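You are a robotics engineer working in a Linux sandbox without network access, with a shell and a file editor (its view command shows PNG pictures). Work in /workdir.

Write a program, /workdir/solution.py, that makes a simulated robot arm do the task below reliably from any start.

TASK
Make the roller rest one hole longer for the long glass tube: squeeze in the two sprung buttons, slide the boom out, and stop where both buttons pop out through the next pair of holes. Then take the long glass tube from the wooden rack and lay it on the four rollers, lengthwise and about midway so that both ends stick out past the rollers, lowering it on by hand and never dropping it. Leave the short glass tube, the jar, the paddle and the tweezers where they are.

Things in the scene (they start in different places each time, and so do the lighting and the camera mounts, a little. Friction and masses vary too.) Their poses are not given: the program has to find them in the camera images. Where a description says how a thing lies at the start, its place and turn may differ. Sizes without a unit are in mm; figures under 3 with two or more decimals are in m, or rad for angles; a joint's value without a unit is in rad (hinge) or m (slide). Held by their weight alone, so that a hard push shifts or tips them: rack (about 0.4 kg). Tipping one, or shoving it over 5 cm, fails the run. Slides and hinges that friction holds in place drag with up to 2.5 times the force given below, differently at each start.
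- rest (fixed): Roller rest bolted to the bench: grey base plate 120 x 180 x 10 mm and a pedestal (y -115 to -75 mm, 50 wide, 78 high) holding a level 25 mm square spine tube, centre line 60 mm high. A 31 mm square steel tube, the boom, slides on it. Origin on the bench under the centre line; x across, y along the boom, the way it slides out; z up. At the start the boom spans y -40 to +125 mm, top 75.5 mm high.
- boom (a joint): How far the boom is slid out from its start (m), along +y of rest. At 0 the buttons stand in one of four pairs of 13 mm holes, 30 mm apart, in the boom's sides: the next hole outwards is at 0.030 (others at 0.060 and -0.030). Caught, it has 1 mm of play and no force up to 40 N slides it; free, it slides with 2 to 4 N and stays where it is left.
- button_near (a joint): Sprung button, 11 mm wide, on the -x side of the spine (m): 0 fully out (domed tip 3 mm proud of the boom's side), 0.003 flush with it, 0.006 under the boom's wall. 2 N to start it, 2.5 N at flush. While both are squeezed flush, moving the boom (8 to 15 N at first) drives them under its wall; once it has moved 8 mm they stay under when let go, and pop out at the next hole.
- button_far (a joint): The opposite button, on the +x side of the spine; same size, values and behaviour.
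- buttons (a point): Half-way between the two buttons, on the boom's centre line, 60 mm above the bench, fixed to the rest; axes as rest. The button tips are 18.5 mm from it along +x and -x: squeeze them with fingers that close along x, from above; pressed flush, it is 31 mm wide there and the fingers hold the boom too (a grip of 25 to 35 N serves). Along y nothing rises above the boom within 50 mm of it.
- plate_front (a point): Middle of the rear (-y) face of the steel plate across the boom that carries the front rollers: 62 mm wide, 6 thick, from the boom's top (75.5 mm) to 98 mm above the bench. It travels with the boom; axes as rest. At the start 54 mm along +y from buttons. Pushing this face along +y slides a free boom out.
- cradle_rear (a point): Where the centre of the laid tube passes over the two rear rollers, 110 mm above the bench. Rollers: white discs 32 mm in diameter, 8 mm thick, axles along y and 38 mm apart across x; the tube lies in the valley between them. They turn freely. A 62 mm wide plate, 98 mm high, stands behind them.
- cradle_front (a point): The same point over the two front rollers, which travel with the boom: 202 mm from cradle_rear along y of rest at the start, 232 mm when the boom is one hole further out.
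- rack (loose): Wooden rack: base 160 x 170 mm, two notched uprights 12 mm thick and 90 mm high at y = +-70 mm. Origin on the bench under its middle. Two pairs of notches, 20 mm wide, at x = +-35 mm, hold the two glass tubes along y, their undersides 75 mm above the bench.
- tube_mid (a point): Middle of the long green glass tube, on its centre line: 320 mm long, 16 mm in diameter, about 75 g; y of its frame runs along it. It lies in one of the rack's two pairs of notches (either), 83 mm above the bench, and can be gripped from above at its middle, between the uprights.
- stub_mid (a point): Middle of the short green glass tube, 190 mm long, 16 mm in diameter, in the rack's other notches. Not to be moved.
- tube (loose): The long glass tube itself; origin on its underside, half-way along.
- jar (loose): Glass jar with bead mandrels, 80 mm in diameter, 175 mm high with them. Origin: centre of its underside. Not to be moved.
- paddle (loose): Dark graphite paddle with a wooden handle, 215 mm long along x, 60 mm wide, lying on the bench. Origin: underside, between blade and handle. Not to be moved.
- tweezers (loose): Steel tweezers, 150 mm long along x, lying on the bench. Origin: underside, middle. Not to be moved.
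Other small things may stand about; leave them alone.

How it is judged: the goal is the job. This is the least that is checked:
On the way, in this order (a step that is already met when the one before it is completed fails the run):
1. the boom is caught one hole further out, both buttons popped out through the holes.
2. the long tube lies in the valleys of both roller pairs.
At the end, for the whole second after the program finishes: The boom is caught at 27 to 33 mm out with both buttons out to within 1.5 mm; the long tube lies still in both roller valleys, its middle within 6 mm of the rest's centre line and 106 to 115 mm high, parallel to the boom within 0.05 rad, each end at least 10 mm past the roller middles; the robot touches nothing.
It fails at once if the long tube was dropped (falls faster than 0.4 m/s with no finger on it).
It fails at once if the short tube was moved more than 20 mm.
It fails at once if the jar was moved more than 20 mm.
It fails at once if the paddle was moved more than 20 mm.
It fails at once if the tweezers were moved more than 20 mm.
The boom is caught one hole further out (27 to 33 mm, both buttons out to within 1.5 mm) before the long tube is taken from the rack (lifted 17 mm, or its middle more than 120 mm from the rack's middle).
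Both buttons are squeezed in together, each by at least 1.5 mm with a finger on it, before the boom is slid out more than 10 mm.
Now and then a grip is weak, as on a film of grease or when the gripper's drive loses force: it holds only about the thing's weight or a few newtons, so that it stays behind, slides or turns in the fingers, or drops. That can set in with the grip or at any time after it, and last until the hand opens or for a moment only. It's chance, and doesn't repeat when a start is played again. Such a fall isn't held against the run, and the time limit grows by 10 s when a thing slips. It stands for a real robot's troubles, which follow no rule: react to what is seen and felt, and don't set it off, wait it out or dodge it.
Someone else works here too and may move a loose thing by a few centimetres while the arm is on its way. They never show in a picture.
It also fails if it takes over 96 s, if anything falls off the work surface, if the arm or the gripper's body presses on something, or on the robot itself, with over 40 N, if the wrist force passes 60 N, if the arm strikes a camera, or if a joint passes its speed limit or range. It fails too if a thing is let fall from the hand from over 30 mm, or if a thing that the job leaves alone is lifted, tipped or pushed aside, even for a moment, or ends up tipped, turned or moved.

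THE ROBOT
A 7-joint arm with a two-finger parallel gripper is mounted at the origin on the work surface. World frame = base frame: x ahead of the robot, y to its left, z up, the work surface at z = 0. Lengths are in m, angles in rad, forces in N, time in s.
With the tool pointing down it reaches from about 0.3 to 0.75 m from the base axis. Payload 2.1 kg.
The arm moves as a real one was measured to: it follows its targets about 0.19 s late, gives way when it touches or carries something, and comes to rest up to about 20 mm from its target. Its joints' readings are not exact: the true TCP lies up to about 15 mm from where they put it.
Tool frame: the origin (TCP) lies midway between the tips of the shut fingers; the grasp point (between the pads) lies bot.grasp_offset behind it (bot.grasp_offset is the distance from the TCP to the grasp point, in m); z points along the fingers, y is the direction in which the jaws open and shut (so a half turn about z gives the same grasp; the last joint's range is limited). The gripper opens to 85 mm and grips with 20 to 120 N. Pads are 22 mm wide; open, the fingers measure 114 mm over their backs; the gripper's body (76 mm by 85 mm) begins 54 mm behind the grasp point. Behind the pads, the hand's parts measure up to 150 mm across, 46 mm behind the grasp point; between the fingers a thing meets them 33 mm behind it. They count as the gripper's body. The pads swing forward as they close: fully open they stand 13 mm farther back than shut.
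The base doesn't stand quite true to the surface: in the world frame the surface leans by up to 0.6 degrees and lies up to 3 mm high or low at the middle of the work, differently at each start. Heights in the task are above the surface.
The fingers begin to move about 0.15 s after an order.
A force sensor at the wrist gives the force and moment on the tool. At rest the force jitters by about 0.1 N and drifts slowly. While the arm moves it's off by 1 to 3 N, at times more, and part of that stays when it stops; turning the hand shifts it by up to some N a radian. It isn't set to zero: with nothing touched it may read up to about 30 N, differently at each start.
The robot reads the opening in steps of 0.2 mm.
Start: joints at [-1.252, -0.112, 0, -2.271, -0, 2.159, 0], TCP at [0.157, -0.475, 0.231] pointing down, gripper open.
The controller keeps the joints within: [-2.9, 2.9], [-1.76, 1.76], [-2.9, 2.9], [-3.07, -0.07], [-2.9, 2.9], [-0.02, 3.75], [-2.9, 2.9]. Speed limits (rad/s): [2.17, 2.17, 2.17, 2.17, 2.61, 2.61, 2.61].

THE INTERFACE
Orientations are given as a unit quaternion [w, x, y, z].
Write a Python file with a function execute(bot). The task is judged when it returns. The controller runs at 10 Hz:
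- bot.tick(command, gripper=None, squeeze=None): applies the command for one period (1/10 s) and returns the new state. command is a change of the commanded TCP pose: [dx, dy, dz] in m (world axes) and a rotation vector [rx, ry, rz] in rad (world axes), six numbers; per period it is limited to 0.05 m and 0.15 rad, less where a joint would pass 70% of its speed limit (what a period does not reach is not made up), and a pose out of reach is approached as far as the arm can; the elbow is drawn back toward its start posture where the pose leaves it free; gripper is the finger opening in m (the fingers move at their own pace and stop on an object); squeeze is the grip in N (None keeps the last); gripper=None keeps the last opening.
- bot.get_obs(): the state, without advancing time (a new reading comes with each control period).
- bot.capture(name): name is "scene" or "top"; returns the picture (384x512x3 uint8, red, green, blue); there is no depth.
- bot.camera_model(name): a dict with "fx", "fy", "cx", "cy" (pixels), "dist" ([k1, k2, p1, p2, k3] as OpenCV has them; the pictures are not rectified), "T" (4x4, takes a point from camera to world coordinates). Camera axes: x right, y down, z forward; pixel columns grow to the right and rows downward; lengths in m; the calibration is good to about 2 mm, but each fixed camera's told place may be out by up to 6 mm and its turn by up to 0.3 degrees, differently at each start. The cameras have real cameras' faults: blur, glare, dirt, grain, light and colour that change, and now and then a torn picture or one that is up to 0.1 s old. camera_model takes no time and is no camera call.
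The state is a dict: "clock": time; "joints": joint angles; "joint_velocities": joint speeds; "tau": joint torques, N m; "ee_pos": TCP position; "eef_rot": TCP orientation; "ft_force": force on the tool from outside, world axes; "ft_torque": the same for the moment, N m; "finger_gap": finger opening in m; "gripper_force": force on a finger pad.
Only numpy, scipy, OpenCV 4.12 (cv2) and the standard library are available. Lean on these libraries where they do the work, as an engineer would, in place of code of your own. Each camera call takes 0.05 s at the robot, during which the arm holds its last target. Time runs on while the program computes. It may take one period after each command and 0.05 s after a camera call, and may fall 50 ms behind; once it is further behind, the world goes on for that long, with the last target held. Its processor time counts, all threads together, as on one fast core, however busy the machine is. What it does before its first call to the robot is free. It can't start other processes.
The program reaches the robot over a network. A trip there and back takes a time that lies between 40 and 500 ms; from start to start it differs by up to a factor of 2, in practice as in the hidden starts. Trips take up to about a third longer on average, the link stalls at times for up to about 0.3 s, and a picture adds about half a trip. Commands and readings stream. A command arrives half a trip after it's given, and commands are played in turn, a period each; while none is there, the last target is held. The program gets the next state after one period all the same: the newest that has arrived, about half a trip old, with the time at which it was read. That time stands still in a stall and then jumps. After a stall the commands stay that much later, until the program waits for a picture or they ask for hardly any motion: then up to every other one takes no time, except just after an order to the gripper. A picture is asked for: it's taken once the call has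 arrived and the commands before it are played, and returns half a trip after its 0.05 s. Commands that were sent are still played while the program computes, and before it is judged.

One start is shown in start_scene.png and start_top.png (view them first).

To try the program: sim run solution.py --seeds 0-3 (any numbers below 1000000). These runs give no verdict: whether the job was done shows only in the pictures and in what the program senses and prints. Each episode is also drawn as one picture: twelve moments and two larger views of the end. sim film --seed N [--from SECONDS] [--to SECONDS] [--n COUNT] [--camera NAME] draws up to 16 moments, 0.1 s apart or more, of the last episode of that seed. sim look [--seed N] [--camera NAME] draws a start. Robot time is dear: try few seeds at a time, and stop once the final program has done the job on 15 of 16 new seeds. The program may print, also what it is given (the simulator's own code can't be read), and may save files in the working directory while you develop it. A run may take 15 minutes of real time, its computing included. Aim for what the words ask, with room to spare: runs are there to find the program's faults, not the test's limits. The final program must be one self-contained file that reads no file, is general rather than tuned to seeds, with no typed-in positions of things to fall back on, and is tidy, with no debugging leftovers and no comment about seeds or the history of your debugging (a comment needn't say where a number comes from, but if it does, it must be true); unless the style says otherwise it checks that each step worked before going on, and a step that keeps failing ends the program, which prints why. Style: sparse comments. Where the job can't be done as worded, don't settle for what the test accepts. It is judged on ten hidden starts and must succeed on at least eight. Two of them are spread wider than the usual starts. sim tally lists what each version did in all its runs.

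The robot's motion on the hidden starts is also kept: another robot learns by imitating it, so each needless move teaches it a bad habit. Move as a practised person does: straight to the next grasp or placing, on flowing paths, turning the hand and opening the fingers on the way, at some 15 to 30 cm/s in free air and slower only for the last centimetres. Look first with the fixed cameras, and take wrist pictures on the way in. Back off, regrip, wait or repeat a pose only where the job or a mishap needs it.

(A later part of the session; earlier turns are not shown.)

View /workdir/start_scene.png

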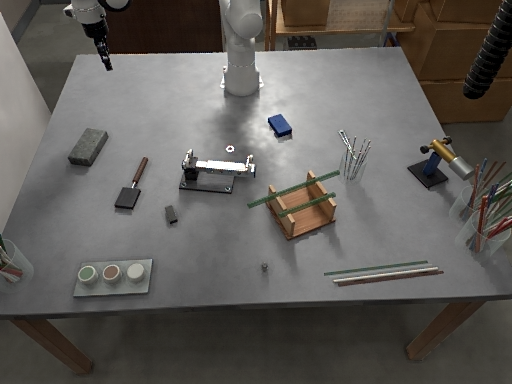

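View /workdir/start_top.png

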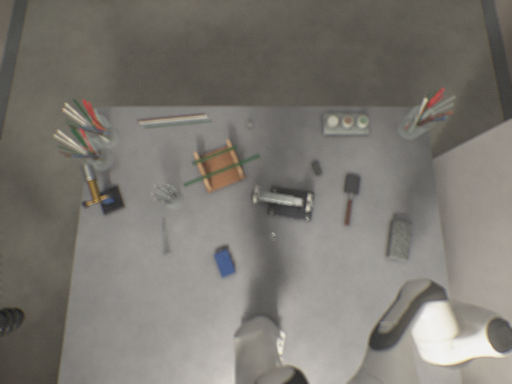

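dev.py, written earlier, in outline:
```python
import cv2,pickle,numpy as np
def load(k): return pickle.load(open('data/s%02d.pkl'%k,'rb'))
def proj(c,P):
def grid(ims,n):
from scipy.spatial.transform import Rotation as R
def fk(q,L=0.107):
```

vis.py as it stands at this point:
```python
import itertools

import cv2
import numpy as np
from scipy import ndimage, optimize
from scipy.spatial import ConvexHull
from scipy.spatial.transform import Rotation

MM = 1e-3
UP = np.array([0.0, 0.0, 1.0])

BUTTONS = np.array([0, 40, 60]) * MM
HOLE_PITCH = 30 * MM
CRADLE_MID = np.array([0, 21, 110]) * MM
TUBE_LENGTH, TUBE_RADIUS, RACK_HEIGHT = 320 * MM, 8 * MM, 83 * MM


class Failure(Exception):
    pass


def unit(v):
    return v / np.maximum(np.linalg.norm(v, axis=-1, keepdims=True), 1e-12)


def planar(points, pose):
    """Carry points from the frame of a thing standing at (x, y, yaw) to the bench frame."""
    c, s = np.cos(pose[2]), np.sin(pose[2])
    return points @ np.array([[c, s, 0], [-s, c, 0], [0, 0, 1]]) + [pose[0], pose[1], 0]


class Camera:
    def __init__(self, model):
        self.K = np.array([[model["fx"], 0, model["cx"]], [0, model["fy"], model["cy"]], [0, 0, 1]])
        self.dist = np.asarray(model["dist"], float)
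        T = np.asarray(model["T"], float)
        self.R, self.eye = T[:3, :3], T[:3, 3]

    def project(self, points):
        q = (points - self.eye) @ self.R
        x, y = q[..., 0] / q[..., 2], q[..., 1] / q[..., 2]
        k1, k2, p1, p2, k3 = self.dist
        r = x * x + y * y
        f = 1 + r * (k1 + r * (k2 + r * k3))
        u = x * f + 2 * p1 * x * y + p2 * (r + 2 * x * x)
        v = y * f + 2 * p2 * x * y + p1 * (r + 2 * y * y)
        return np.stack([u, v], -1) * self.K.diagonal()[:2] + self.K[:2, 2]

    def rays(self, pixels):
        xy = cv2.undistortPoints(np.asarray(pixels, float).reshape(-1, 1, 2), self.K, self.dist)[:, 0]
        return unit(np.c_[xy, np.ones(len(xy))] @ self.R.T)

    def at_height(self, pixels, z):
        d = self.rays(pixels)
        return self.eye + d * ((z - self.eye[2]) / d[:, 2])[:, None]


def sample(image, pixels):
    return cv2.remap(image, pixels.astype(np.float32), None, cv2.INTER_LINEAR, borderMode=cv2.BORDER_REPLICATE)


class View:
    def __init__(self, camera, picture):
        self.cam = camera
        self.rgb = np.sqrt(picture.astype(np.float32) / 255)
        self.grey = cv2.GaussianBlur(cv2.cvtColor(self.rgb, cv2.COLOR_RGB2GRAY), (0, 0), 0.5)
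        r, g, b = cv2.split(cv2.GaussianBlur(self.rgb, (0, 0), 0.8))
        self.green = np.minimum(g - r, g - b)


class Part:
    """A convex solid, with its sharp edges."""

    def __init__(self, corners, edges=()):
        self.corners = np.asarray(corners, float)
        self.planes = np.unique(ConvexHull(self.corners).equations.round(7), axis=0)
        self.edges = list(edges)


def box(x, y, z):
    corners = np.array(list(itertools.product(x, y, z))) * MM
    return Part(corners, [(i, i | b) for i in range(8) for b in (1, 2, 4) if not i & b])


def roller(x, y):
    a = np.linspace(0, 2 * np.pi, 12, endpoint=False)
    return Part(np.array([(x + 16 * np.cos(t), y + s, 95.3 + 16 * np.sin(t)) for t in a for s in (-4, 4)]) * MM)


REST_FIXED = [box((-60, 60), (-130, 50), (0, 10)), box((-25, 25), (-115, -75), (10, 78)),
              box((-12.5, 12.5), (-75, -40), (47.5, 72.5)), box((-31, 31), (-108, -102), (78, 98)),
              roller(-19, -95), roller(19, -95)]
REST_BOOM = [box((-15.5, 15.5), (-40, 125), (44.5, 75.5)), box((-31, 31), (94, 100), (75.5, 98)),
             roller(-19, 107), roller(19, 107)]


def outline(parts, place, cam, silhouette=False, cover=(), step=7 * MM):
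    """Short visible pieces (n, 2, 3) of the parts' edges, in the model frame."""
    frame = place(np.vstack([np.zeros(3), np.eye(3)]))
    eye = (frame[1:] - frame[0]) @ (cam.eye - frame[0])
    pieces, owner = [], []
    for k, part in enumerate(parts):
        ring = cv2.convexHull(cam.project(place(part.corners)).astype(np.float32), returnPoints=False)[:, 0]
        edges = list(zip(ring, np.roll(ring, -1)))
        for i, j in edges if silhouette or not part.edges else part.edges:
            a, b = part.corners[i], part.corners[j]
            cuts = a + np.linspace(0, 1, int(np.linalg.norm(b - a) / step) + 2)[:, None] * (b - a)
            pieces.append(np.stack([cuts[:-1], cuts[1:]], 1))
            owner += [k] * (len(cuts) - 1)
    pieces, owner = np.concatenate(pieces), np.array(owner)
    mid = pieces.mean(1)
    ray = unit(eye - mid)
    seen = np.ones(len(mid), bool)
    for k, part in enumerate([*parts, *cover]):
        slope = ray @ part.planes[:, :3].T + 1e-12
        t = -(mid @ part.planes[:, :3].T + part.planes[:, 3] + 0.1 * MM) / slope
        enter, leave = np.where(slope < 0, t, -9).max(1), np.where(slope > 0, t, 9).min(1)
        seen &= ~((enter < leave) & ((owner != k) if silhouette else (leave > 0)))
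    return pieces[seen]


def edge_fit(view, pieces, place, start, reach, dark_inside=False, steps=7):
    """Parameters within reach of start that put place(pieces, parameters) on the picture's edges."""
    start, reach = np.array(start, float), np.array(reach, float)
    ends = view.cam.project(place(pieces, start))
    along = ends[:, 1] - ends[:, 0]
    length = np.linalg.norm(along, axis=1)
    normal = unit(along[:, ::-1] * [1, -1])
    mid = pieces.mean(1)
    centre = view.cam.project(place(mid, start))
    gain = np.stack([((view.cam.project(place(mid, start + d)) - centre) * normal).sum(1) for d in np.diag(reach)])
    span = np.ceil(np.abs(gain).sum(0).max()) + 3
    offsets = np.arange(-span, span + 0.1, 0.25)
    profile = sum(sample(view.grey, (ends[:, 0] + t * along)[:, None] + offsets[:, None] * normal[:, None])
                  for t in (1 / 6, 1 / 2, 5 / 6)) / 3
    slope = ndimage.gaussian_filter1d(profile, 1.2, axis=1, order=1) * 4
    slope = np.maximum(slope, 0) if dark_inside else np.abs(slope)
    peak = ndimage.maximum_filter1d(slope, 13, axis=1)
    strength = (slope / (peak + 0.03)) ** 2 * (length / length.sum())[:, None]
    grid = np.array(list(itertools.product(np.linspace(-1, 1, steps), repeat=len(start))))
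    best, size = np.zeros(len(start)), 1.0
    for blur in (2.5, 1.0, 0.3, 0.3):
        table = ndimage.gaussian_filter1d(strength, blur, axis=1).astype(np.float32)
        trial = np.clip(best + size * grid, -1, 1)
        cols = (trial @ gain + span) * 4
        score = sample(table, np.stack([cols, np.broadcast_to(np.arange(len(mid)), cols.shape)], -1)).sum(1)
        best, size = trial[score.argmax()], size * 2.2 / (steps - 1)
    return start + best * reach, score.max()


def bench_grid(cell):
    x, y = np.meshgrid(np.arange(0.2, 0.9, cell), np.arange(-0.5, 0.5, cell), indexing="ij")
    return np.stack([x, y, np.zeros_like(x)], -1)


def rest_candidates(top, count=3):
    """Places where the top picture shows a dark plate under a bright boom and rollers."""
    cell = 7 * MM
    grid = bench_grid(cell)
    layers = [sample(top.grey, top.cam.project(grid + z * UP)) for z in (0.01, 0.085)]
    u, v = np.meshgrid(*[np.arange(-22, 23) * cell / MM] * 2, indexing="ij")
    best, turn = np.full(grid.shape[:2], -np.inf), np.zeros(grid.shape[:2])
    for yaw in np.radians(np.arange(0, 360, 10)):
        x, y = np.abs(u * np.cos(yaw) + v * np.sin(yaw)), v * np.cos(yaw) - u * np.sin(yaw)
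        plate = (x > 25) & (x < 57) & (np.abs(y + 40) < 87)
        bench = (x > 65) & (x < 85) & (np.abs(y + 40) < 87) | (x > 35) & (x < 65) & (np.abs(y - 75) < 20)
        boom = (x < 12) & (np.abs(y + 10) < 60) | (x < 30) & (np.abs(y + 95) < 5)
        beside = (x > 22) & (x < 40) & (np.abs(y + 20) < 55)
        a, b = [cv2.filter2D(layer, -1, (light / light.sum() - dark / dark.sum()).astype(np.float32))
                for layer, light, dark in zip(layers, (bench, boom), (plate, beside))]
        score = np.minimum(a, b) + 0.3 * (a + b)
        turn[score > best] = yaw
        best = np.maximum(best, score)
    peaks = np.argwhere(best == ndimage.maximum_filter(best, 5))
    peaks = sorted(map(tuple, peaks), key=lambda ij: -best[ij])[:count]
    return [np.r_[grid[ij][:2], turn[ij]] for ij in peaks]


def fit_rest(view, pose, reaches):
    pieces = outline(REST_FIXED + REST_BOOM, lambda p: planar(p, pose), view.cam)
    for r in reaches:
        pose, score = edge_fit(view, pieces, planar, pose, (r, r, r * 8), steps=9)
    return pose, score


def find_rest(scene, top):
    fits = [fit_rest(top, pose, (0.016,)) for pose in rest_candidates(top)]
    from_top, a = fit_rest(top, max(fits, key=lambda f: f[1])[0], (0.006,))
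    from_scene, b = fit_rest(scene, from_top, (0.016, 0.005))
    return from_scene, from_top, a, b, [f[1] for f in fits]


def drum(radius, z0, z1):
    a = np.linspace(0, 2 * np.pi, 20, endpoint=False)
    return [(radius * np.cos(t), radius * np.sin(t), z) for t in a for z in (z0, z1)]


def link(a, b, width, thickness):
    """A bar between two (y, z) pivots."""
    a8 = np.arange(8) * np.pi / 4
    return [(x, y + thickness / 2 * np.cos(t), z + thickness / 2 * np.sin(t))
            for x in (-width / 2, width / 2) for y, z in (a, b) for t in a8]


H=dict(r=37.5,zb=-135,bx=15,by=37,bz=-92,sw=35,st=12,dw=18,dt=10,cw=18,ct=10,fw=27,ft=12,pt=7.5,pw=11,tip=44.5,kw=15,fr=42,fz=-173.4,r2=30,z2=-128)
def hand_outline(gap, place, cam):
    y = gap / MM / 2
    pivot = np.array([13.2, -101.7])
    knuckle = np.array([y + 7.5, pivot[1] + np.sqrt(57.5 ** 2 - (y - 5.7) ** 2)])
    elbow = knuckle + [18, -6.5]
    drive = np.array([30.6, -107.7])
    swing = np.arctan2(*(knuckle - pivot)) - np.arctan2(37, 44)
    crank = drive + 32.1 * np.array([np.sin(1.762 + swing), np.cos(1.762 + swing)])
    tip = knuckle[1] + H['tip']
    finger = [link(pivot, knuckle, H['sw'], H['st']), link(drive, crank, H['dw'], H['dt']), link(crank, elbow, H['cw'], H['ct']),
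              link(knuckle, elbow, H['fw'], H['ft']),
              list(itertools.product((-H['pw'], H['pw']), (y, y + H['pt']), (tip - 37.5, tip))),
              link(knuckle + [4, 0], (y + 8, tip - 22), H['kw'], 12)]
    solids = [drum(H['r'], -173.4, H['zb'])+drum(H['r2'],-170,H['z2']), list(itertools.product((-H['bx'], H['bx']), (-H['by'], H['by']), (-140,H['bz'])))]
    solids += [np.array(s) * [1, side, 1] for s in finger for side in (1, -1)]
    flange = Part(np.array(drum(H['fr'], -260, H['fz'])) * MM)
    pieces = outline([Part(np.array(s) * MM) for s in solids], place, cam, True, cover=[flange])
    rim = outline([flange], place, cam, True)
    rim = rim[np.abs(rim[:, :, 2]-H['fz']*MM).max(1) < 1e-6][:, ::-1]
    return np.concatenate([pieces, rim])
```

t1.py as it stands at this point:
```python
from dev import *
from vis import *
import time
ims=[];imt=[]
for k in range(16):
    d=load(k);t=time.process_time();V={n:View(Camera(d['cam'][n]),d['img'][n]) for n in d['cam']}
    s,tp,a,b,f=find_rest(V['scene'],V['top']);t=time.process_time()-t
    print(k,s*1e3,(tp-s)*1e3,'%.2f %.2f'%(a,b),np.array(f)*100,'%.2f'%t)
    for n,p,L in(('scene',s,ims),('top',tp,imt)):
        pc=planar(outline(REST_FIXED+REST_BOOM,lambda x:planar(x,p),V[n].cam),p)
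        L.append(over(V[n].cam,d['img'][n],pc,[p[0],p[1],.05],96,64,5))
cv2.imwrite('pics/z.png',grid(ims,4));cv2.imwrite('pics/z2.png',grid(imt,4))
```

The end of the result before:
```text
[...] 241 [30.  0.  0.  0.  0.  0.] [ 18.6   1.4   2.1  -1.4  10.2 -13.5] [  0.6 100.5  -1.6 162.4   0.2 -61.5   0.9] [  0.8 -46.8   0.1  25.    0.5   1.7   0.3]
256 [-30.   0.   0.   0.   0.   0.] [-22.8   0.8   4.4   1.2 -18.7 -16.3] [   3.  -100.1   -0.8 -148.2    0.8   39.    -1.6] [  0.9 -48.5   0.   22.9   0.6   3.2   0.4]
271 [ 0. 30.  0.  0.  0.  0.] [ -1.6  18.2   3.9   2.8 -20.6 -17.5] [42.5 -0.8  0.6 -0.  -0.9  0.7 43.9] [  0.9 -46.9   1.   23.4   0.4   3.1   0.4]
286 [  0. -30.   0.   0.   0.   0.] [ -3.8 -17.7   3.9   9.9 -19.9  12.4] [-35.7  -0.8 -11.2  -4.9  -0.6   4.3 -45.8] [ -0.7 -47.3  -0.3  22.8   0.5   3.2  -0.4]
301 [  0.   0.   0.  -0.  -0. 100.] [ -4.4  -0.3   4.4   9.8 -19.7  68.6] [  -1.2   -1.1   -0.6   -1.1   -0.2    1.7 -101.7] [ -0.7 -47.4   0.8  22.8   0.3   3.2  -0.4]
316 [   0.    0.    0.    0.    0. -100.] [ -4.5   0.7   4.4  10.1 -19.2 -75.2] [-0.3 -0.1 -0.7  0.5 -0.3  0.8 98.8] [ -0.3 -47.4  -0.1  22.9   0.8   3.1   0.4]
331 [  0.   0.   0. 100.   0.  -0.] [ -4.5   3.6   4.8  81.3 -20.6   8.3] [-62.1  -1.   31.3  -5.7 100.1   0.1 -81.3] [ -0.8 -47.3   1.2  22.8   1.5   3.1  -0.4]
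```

```bash
cd /workdir; cat > t5.py <<'E'
from dev import *
from scipy.optimize import least_squares
rows=pickle.load(open('data/rows.pkl','rb'))
Kq=np.array([40,30,50,25,35,25,10.]);Dq=np.array([4,6,5,5,3,2,1.])
def res(x):
    f=x[:7];out=[]
    for e,v,q,qd in rows:
        J=fk(q,.107+x[12])[2];Jt=fk(q,.2804)[2];K=np.diag(Kq)+J.T@np.diag([x[7]*1e3]*3+[x[8]*10]*3)@J
        A=Jt@np.linalg.inv(K);mv=np.abs(qd)>.008
        r=e-x[9]*v-A@(f*np.sign(qd)*mv+Dq*qd*x[10]+J[2]*x[11]);w=np.array([1,1,1,.3,.3,.3])*1e3
        from scipy.optimize import lsq_linear
        if (~mv).any():
            B=(A*f)[:,~mv]*w[:,None];s=lsq_linear(np.vstack([B,.3*np.eye(B.shape[1])]),np.r_[r*w,np.zeros(B.shape[1])],(-1,1),method='bvls').x;r=r-B@s/w
        out.append(r*w)
    return np.r_[np.concatenate(out),(f-f0)*10]
f0=np.array([.8,1.1,.7,1.1,.55,.72,.4])
s=least_squares(res,np.r_[f0,.75,1.5,.4,1,-2,0],loss='soft_l1');np.set_printoptions(precision=2);print(s.x);print(s.fun[:-7].reshape(-1,6))
E
python3 t5.py
```

```text
[ 0.82  1.17  0.71  1.22  0.54  0.68  0.32  0.3   0.52  0.47  0.18  1.13 -0.  ]
[[-1.37  1.05  2.72  1.11 -0.68 -0.63]
 [-3.4  -0.06 -2.41 -0.04 -0.5  -0.21]
 [-4.2   0.81  0.81  1.16 -1.24 -0.94]
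 [-0.46 -0.03  0.28  0.01 -0.38 -0.02]
 [ 0.09 -1.39  0.01  0.78  0.05 -0.28]
 [-0.14  0.84 -0.1  -0.74 -0.1  -0.31]
 [-0.1   0.2  -0.07 -0.58 -0.07 -0.81]
 [-0.1   0.12 -0.07 -0.3  -0.06 -0.42]
 [ 0.15  0.41 -0.26  4.62 -0.35 -1.91]
 [-0.07  0.35  0.13  0.6  -0.08 -0.96]
 [-1.07 -0.05 -0.24 -0.03  0.04 -0.01]
 [-3.91 -0.26  1.28 -0.03 -0.13 -0.01]
 [-0.82 -0.04  0.07 -0.02  0.01 -0.01]
 [-5.27 -0.35  0.13 -0.07  0.41 -0.01]
 [-0.06  0.3   0.   -0.13 -0.05  0.13]
 [-0.76 -0.84 -0.28  0.26 -0.68 -0.72]
 [-0.97 -0.14  0.16  0.18 -0.83  0.19]
 [-0.85  0.03  0.14  0.   -0.74 -0.34]
 [-0.87  1.5   0.19  4.18 -0.69 -1.53]]
```

```bash
cd /workdir; cat > t5.py <<'E'
from dev import *
from scipy.optimize import least_squares,lsq_linear
rows=pickle.load(open('data/rows.pkl','rb'))
Kq0=np.array([40,30,50,25,35,25,10.])
def res(x):
    f=x[:7];out=[];Kq=Kq0*np.exp(x[12:19])
    for e,v,q,qd in rows:
        J=fk(q,.107)[2];Jt=fk(q,.2804)[2];K=np.diag(Kq)+J.T@np.diag([x[7]*1e3]*3+[x[8]*10]*3)@J
        A=Jt@np.linalg.inv(K);mv=np.abs(qd)>.008
        r=e-x[9]*v-A@(f*np.sign(qd)*mv+Kq*qd*x[10]+J[2]*x[11]);w=np.array([1,1,1,.3,.3,.3])*1e3
        r=r-x[19:25]*1e-3
        if (~mv).any():
            B=(A*f)[:,~mv]*w[:,None];s=lsq_linear(np.vstack([B,.3*np.eye(B.shape[1])]),np.r_[r*w,np.zeros(B.shape[1])],(-1,1),method='bvls').x;r=r-B@s/w
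        out.append(r*w)
    return np.r_[np.concatenate(out),(f-f0)*10,x[12:19]]
f0=np.array([.8,1.1,.7,1.1,.55,.72,.4])
s=least_squares(res,np.r_[f0,.4,1.5,.4,0,0,np.zeros(13)],loss='soft_l1');np.set_printoptions(precision=2);print(s.x,Kq0*np.exp(s.x[12:19]));print(s.fun[:-14].reshape(-1,6))
E
python3 t5.py
```

```text
[ 0.81  1.15  0.7   1.04  0.55  0.74  0.39  0.62  1.22  0.52  0.01  5.28 -0.34 -0.48  0.06 -0.61 -0.23  0.21 -0.03 -4.15  1.2  -4.3   8.21  5.55 -4.46] [28.43 18.59 53.2  13.65 27.79 30.74  9.68]
[[ 0.56  0.43  1.09  0.14 -0.02  0.16]
 [ 0.07 -0.04 -0.94 -0.28 -0.47 -0.11]
 [-1.74  0.05  0.33 -0.14 -0.22 -0.11]
 [ 0.97  0.08  0.06 -0.06  0.65  0.  ]
 [ 0.05 -1.06  0.    0.69  0.04  0.08]
 [-0.05  0.98 -0.01 -0.65 -0.02 -0.  ]
 [-0.03 -0.13 -0.   -0.52 -0.01 -1.54]
 [-0.03 -0.02 -0.   -0.14 -0.01 -0.36]
 [-0.09 -0.25 -0.    0.51  0.1   0.18]
 [-0.02 -0.01  0.01  0.03 -0.01  0.07]
 [ 0.34  0.07 -2.28 -0.03 -0.03 -0.01]
 [-0.86 -0.02  2.33 -0.05  0.01 -0.01]
 [ 1.21  0.12 -0.7  -0.05  0.27 -0.01]
 [-1.03 -0.03  0.22 -0.07  0.38 -0.01]
 [-0.03  0.37 -0.01 -0.1  -0.31  0.31]
 [ 0.06 -0.71 -0.    0.4  -0.14 -0.12]
 [-0.01 -0.06  0.01  0.13 -0.06  0.39]
 [-0.01 -0.04  0.01 -0.01 -0.04 -0.14]
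 [-0.03  0.06  0.   -0.05 -0.09  0.5 ]]
```

```bash
cd /workdir; python3 - <<'E'
s=open('vis.py').read()
s=s.replace("""        self.green = np.minimum(g - r, g - b)
""","""        self.green = np.minimum(*[d - np.median(d[120:280:2, 100:400:2]) for d in (g - r, g - b)])
""")
s+='''

def green_bars(view, z):
    """End points (2, 3) of the straight green things in view, were they lying at height z."""
    cell = 3 * MM
    grid = bench_grid(cell) + z * UP
    green = np.maximum(sample(view.green, view.cam.project(grid)), 0)
    ridge = cv2.morphologyEx(green, cv2.MORPH_TOPHAT, np.ones((13, 13), np.uint8))
    mask = ridge > max(0.012, 0.3 * np.percentile(ridge, 99.7))
    points, weight = grid[mask][:, :2], ridge[mask]
    angles = np.radians(np.arange(0, 180, 1.5))
    normals = np.c_[np.cos(angles), np.sin(angles)]
    bars = []
    while len(points) > 60 and len(bars) < 5:
        bins = ((points @ normals.T + 1.2) / cell).astype(int) + 800 * np.arange(len(angles))
        votes = np.bincount(bins.ravel(), np.repeat(weight, len(angles)), 800 * len(angles))
        a, b = divmod(np.convolve(votes, np.ones(4), "same").argmax(), 800)
        normal, offset = normals[a], b * cell - 1.2
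        along = normal[::-1] * [1, -1]
        across = np.abs(points @ normal - offset)
        s = points[across < 9 * MM] @ along
        filled = np.bincount(((s + 1.2) / cell).astype(int), minlength=800) >= 2
        filled = ndimage.binary_opening(filled, np.ones(3))
        runs, _ = ndimage.label(ndimage.binary_closing(filled, np.ones(45)))
        if runs.any():
            first, last = np.flatnonzero(runs == np.bincount(runs[filled]).argmax())[[0, -1]]
            bars.append(np.array([np.r_[normal * offset + along * (i * cell - 1.2), z] for i in (first, last + 1)]))
        points, weight = points[across > 14 * MM], weight[across > 14 * MM]
    return bars


def fit_tube(view, ends):
    """Move the ends sideways and along until the tube's outline lies on the picture's edges."""
    axis = unit(ends[1] - ends[0])
    level = unit(np.cross(UP, axis))
    rim = unit(np.cross(axis, ends.mean(0) - view.cam.eye)) * TUBE_RADIUS
    cuts = np.linspace(ends[0], ends[1], 25)
    pieces = np.concatenate([np.stack([cuts[:-1], cuts[1:]], 1) + side * rim for side in (1, -1)])

    def place(points, shift):
        t = ((points - ends[0]) @ axis / np.linalg.norm(ends[1] - ends[0]))[..., None]
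        return points + level * (shift[0] * (1 - t) + shift[1] * t)

    shift, score = edge_fit(view, pieces, place, (0, 0), (8 * MM, 8 * MM), steps=9)
    return place(ends, shift), score
'''
open('vis.py','w').write(s)
E
cat > t6.py <<'E'
from dev import *
from vis import *
import time
ims={'scene':[],'top':[]}
for k in range(16):
    d=load(k);r={}
    for n in d['cam']:
        t=time.process_time();v=View(Camera(d['cam'][n]),d['img'][n]);B=green_bars(v,.083)
        L=[np.linalg.norm(b[1]-b[0]) for b in B];b=B[np.argmin(np.abs(np.array(L)-.32))];e,sc=fit_tube(v,b);r[n]=e[np.argsort(e[:,1])]
        print(k,n,np.array(L)*1e3,(e-b)[:,0]*1e3,'%.2f %.2f'%(sc,time.process_time()-t),end=' | ')
        ims[n].append(over(v.cam,np.dstack([np.clip(v.green*2000+60,0,255).astype(np.uint8)]*3),np.array(B+[e]),e.mean(0),160,100,3))
    s,tp,*_=find_rest(*[View(Camera(d['cam'][n]),d['img'][n]) for n in('scene','top')])
    y=lambda e:np.arctan2(*(e[1]-e[0])[:2])
    print(((r['top']-r['scene']).mean(0)[:2]-(tp-s)[:2])*1e3,'%.3f'%(y(r['top'])-y(r['scene'])))
cv2.imwrite('pics/z.png',grid(ims['scene']+ims['top'],4))
E
python3 t6.py
```

View /workdir/pics/z.png

```text
0 scene [333. 273. 162. 129.] [ 1.8 -0.1] 0.33 0.02 | 0 top [321. 264.  24.] [2.8 5.5] 0.13 0.01 | [6.8 2.3] 0.010
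1 scene [324. 192.  54.] [ 5.9 -0.4] 0.42 0.03 | 1 top [324. 237. 195.  96.] [3.8 1.9] 0.17 0.03 | [ 3.2 -2.2] 0.001
2 scene [ 87. 186. 132.] [1.7 7.8] 0.24 0.04 | 2 top [ 90.  36. 168.  18. 177.] [-6.3 -4.4] 0.10 0.05 | [-143.7 -127.2] 0.752
3 scene [318. 192.  99.] [3.7 1.5] 0.41 0.04 | 3 top [321.  30.] [5.3 2.8] 0.18 0.03 | [ 7.4 -0.9] 0.001
4 scene [327. 222. 198.  36.] [2.6 4.2] 0.38 0.05 | 4 top [321. 198. 270.  27.] [0.8 2.5] 0.17 0.05 | [ 0.8 -2.1] 0.000
5 scene [171. 318. 129.  60.  24.] [2.8 0.9] 0.46 0.04 | 5 top [315.  93. 192.] [4.3 6.5] 0.23 0.03 | [-1.4 -2.5] 0.013
6 scene [ 90. 198. 156.] [4.9 3.3] 0.41 0.05 | 6 top [378. 198. 186.  15.  15.] [2.8 7.5] 0.09 0.06 | [58.9 46.6] 0.004
7 scene [327. 252. 195.  39.] [0.9 1. ] 0.30 0.03 | 7 top [324. 198. 273.  36.] [1.7 4.6] 0.17 0.03 | [0.5 2. ] 0.009
8 scene [321. 192.  39.] [ 4.4 -0.8] 0.46 0.03 | 8 top [321. 189.  27.] [-0.3  2.2] 0.26 0.03 | [ 6.3 -0.9] -0.001
9 scene [318. 189.  63.] [2.2 6.6] 0.49 0.03 | 9 top [501. 291. 189. 321. 354.] [-8.  -7.9] 0.05 0.06 | [170.6 -27.3] -0.091
10 scene [321.  33.  84.] [1.9 8. ] 0.32 0.05 | 10 top [81. 27.] [5.7 3.1] 0.20 0.03 | [-10.7 119.8] 0.051
11 scene [321. 129. 189.] [1.1 5.4] 0.40 0.05 | 11 top [81. 57.] [4.9 2.6] 0.29 0.03 | [-12.  119.3] 0.017
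12 scene [318. 195. 132.] [3.4 1.8] 0.52 0.05 | 12 top [330. 258. 165.  27.] [-0.6  5.7] 0.16 0.03 | [ 1.3 -3.1] -0.002
13 scene [ 81. 183.  33.  90.] [0. 0.] 0.47 0.04 | 13 top [360. 189. 135.  12.  24.] [4.1 4.1] 0.20 0.05 | [70.1 25.7] 0.000
14 scene [327. 198.  36. 123.  30.] [3.3 0.5] 0.45 0.04 | 14 top [315. 162.] [5.4 4.1] 0.22 0.03 | [ 3.4 -1.4] -0.004
15 scene [309.] [5.8 3.6] 0.48 0.04 | 15 top [312.] [0.9 1. ] 0.25 0.03 | [0.2 4.4] 0.008
```

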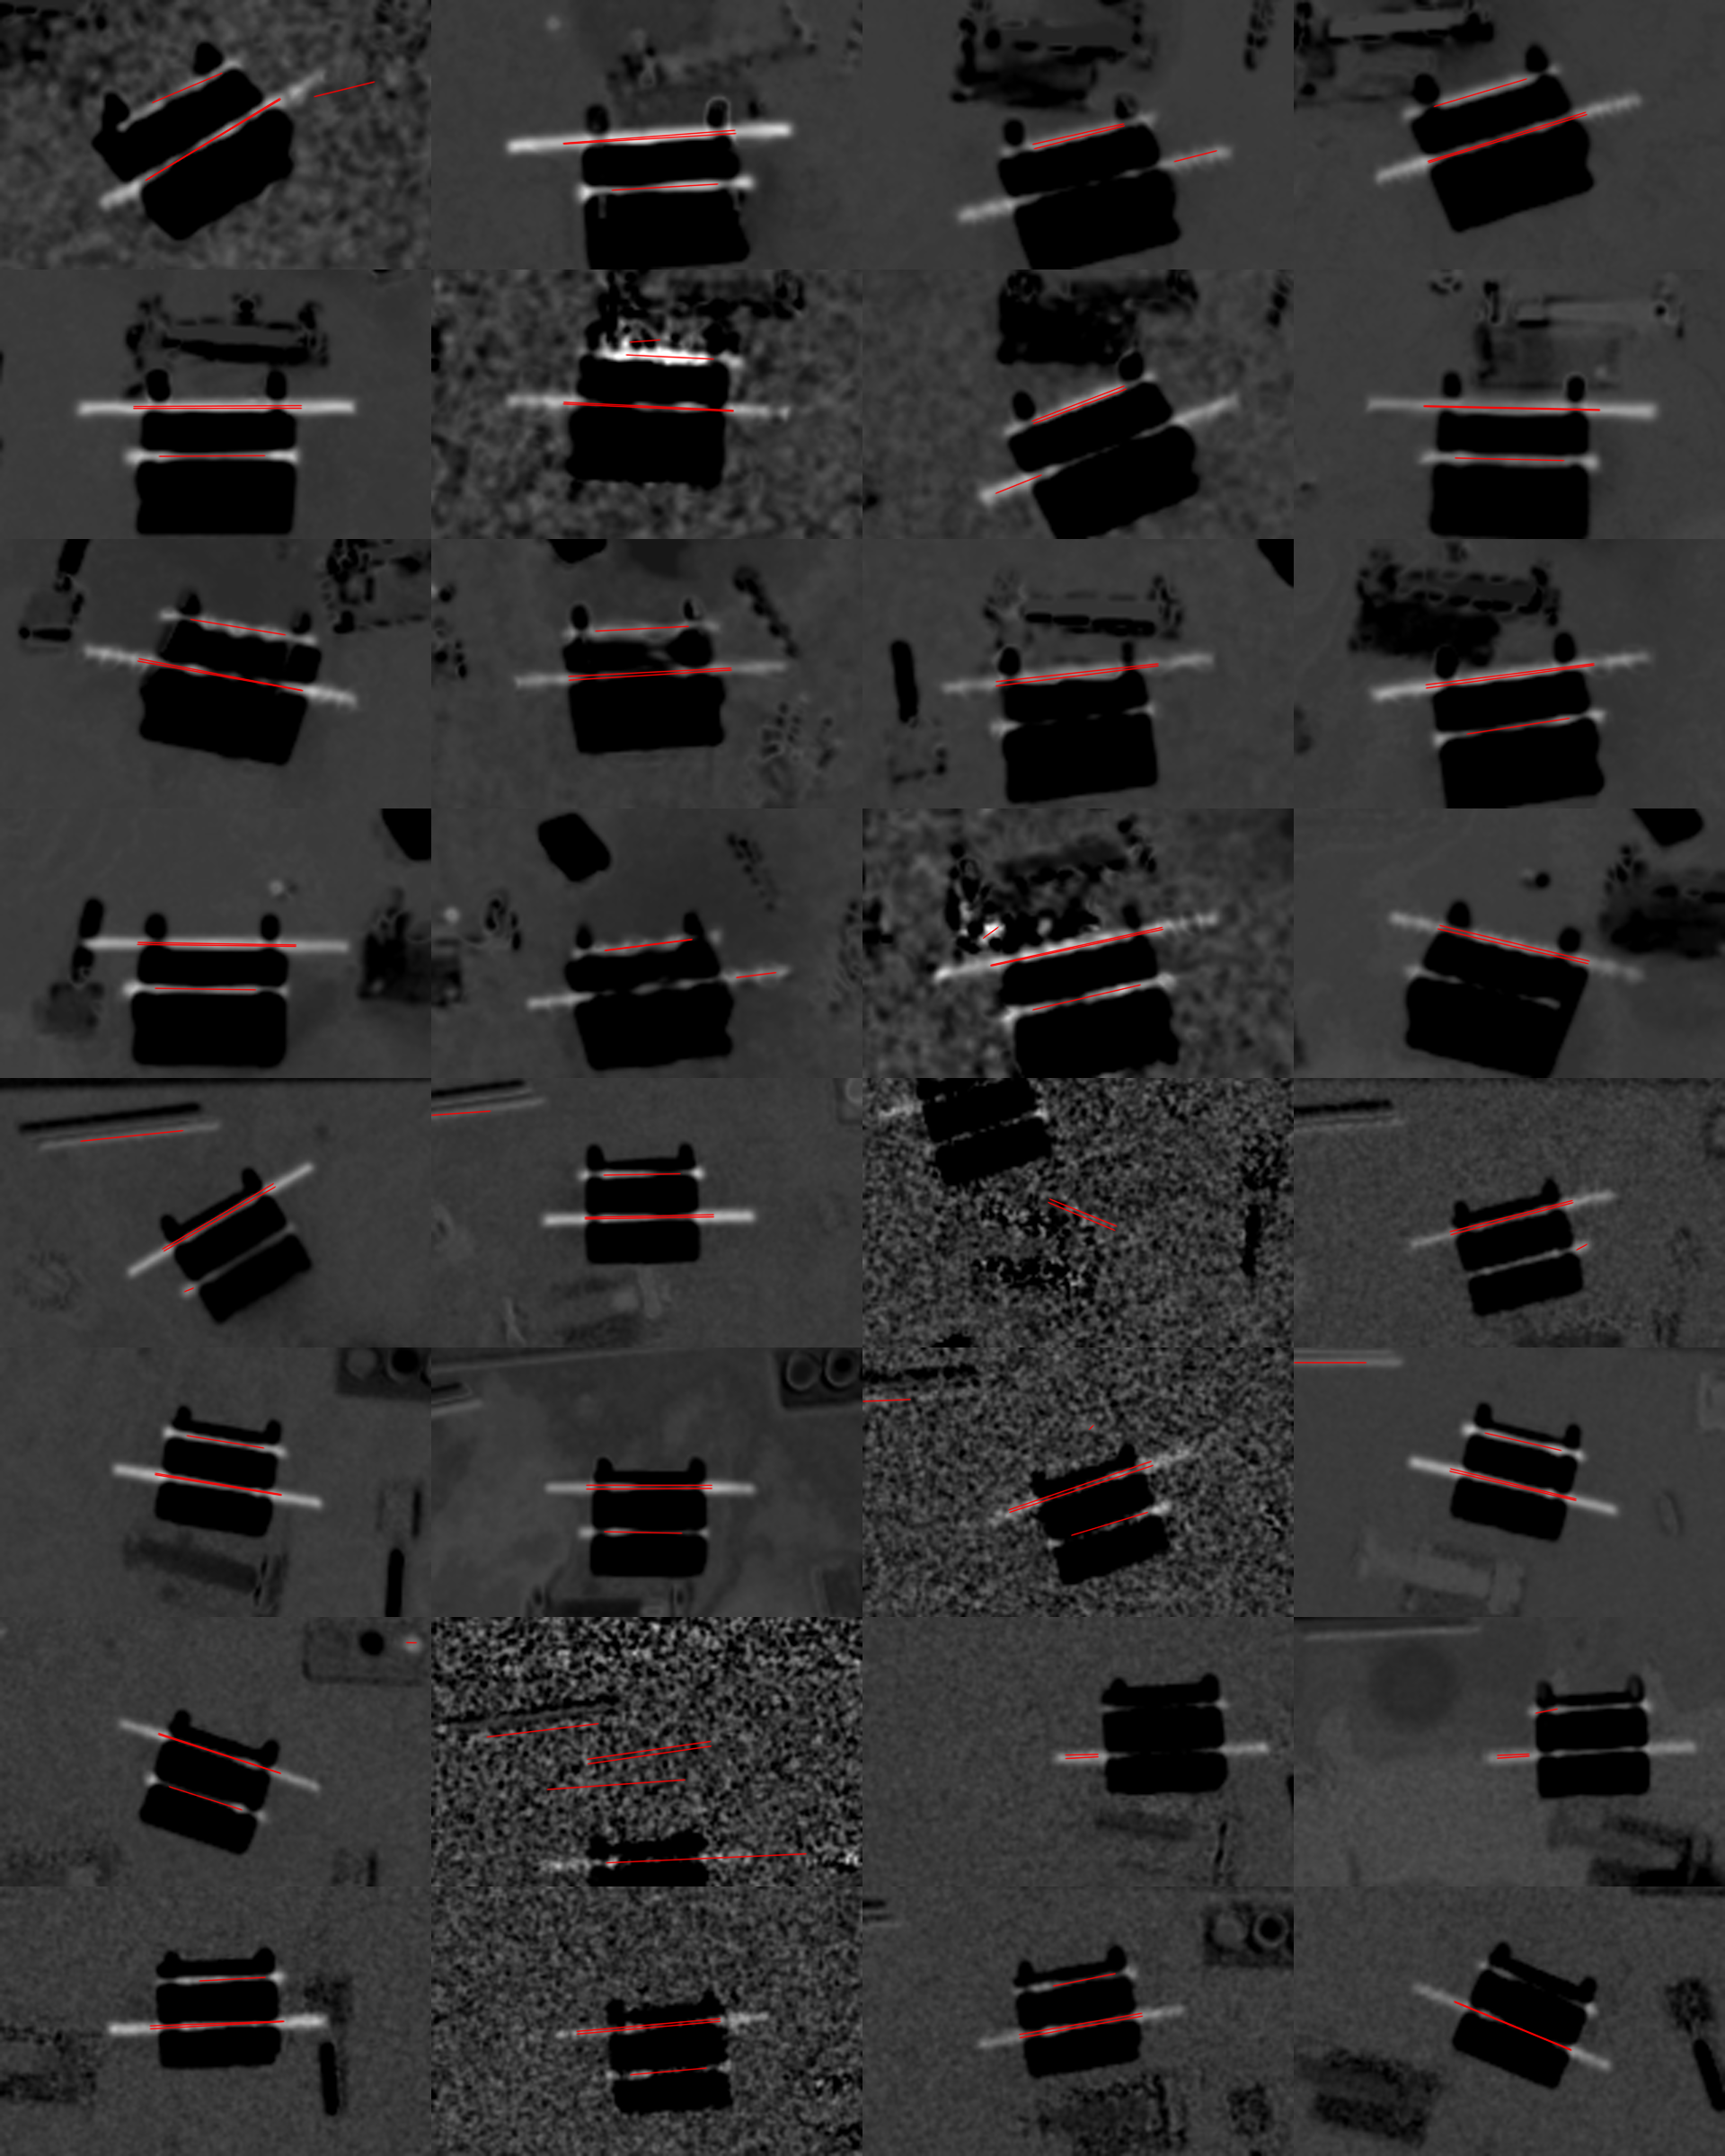

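```bash
cd /workdir; python3 - <<'E'
s=open('vis.py').read()
a=s.index("        r, g, b = cv2.split");b=s.index("class Part")
s=s[:a]+"""        green = cv2.GaussianBlur(self.rgb @ np.float32([-0.75, 1, -0.25]), (0, 0), 0.7)
        self.green = green - np.median(green[120:280:2, 100:400:2])


"""+s[b:]
a=s.index("def green_bars");b=s.index("def fit_tube")
s=s[:a]+'''def find_bar(view, centre, reach, yaws):
    """End points and strength of the best tube-long green bar near centre, were it level at that height."""
    cell = 4 * MM
    half = int((reach + 0.22) / cell)
    ticks = np.arange(-half, half + 1) * cell
    x, y = np.meshgrid(ticks, ticks, indexing="ij")
    plan = sample(view.green, view.cam.project(np.stack([x, y, 0 * x], -1) + centre))
    band = int(reach / cell) + 4
    ends = np.r_[np.ones(18), np.zeros(60)].astype(np.float32)[None] / 18
    best = (-np.inf,)
    for yaw in yaws:
        turn = cv2.getRotationMatrix2D((half, half), -np.degrees(yaw), 1) - [[0, 0, 0], [0, 0, half - band]]
        strip = cv2.warpAffine(plan, turn, (2 * half + 1, 2 * band + 1))
        smooth = cv2.blur(strip, (5, 1))
        ridge = np.clip(smooth[4:-4] - np.maximum(smooth[:-8], smooth[8:]), -0.05, 0.06)
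        score = np.minimum(cv2.filter2D(ridge, -1, ends), cv2.filter2D(ridge, -1, ends[:, ::-1]))
        score = (score + 0.5 * cv2.blur(ridge, (78, 1)))[:, 54:-54]
        i, j = np.unravel_index(score.argmax(), score.shape)
        if score[i, j] > best[0]:
            best = (score[i, j], yaw, (i + 4 - band) * cell, j + 54, strip[i + 4] - (strip[i] + strip[i + 8]) / 2)
    strength, yaw, across, j, line = best
    tips = []
    for side in (-1, 1):
        outward = line[j + side * np.arange(24, 54)]
        level = np.median(outward[:12])
        tips.append([across, ticks[j] + side * (24.5 + np.cumsum(np.minimum(outward, level) - level / 2).argmax()) * cell, centre[2]])
    return planar(np.array(tips), (centre[0], centre[1], yaw)), strength


'''+s[b:]
open('vis.py','w').write(s)
E
cat > t6.py <<'E'
from dev import *
from vis import *
import time
ims={'scene':[],'top':[]}
for k in range(16):
    d=load(k);r={}
    for n in d['cam']:
        t=time.process_time();v=View(Camera(d['cam'][n]),d['img'][n]);b,st=find_bar(v,np.array([.55,0,.083]),.3,np.radians(np.arange(-90,90,2.)))
        e,sc=fit_tube(v,b);r[n]=e[np.argsort(e[:,1])]
        print(k,n,'%.0f %.3f'%(np.linalg.norm(b[1]-b[0])*1e3,st),(e-b)[:,0]*1e3,'%.2f %.2f'%(sc,time.process_time()-t),end=' | ')
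    s,tp,*_=find_rest(*[View(Camera(d['cam'][n]),d['img'][n]) for n in('scene','top')])
    y=lambda e:np.arctan2(*(e[1]-e[0])[:2])
    print(((r['top']-r['scene']).mean(0)[:2]-(tp-s)[:2])*1e3,'%.3f'%(y(r['top'])-y(r['scene'])), r['scene'].mean(0)*1e3)
E
python3 t6.py
```

```text
0 scene 324 0.067 [-3.2  1.4] 0.32 0.06 | 0 top 320 0.061 [4.2 1.6] 0.13 0.05 | [5.9 3.5] 0.009 [673.8 200.   83. ]
1 scene 320 0.084 [-0.4  5.8] 0.42 0.14 | 1 top 320 0.073 [ 3.9 -1.2] 0.17 0.09 | [ 3.1 -0.5] -0.001 [644.7  42.   83. ]
2 scene 320 0.053 [ 4.2 -0.1] 0.34 0.17 | 2 top 308 0.049 [4.3 3.8] 0.14 0.07 | [7.1 2.7] 0.012 [690.3  80.9  83. ]
3 scene 316 0.057 [1.7 0.9] 0.40 0.18 | 3 top 324 0.052 [3.1 2.9] 0.18 0.10 | [ 7.4 -0.4] 0.002 [687.   35.1  83. ]
4 scene 320 0.070 [2.  6.6] 0.38 0.19 | 4 top 316 0.075 [1.2 6. ] 0.17 0.08 | [ 1. -0.] 0.001 [604.2 -90.   83. ]
5 scene 316 0.068 [3.8 2. ] 0.46 0.19 | 5 top 316 0.063 [2.3 4.4] 0.23 0.09 | [-1.6 -4. ] 0.012 [672.9 -45.1  83. ]
6 scene 320 0.069 [3.3 0.8] 0.45 0.18 | 6 top 316 0.053 [5.2 2.7] 0.11 0.08 | [ 5.3 -7.8] -0.000 [688.1  48.1  83. ]
7 scene 324 0.049 [ 2.4 -0.2] 0.29 0.17 | 7 top 320 0.076 [1.9 2.1] 0.17 0.15 | [1.2 1.3] 0.009 [649.5  10.2  83. ]
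8 scene 320 0.065 [ 2.3 -2.7] 0.47 0.19 | 8 top 316 0.054 [-0.2  5.1] 0.26 0.09 | [ 4.9 -5.2] -0.001 [ 662.7 -131.3   83. ]
9 scene 320 0.047 [5.7 1.1] 0.48 0.18 | 9 top 320 0.053 [3.4 0.7] 0.21 0.09 | [  4.8 -23.1] 0.006 [601.4 202.   83. ]
10 scene 316 0.040 [ 4.8 -0.1] 0.31 0.16 | 10 top 324 0.053 [5.8 3.9] 0.24 0.09 | [ 0.8 -1.7] 0.010 [ 534.4 -145.4   83. ]
11 scene 316 0.063 [5.5 1.1] 0.40 0.15 | 11 top 320 0.051 [-0.6  4.7] 0.21 0.09 | [3.1 0.8] -0.004 [644.8  10.   83. ]
12 scene 320 0.065 [2. 6.] 0.51 0.15 | 12 top 320 0.083 [-0.2  2.3] 0.16 0.10 | [ 1.6 -1.4] -0.005 [ 545.3 -133.9   83. ]
13 scene 316 0.050 [5.1 1.8] 0.51 0.16 | 13 top 320 0.054 [5.4 3. ] 0.22 0.14 | [1.  6.7] 0.003 [599.7 200.   83. ]
14 scene 320 0.065 [ 7.3 -0.9] 0.46 0.17 | 14 top 324 0.057 [2.  3.8] 0.22 0.11 | [ 3.8 -3.4] -0.003 [679.1 -68.6  83. ]
15 scene 320 0.044 [1.5 4.8] 0.48 0.17 | 15 top 316 0.051 [ 3.9 -1.2] 0.25 0.10 | [-1.4  0.9] 0.007 [563.  -79.2  83. ]
```

```bash
cd /workdir; cat > t7.py <<'E'
from dev import *
from vis import *
ims=[]
for n in('scene','top'):
  A=B=0;C=0
  for k in range(16):
    d=load(k);v=View(Camera(d['cam'][n]),d['img'][n]);b,st=find_bar(v,np.array([.55,0,.083]),.3,np.radians(np.arange(-90,90,2.)))
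    e,sc=fit_tube(v,b);ax=unit(e[1]-e[0]);ac=np.cross(ax,UP)
    s,t=np.meshgrid(np.arange(-180,180,.25),np.arange(-110,110,.25));px=v.cam.project(e.mean(0)+(s[...,None]*ax+t[...,None]*ac)*MM)
    A=A+sample(v.rgb,px)/16;B=B+sample(v.green,px)/16
  m=np.abs(np.abs(s[0])-125)<25
  print(A[440-64:440+65:8,m].mean((1,2))*100);print(B[440-64:440+65:8,m].mean(1)*1000)
  ims.append((A**2*255)[...,::-1].astype(np.uint8))
cv2.imwrite('pics/z.png',grid(ims,1)[::2,::2])
E
python3 t7.py
```

View /workdir/pics/z.png

```text
[79.  79.  77.  71.2 64.4 59.7 56.8 55.7 56.3 59.  61.3 61.9 64.5 71.6 77.8 79.4 79.2]
[ 6.6 11.6 18.1 26.2 34.9 42.6 48.1 49.8 48.2 43.  36.3 29.  21.6 14.8  9.2  5.1  2.2]
[70.5 69.5 68.3 66.9 64.9 62.9 61.8 61.9 62.7 63.9 65.3 66.7 68.2 69.8 71.  71.6 71.9]
[ 6.7 11.6 17.9 25.2 32.6 39.4 43.6 44.  40.3 33.8 26.  18.3 11.7  6.6  3.1  1.  -0.1]
```

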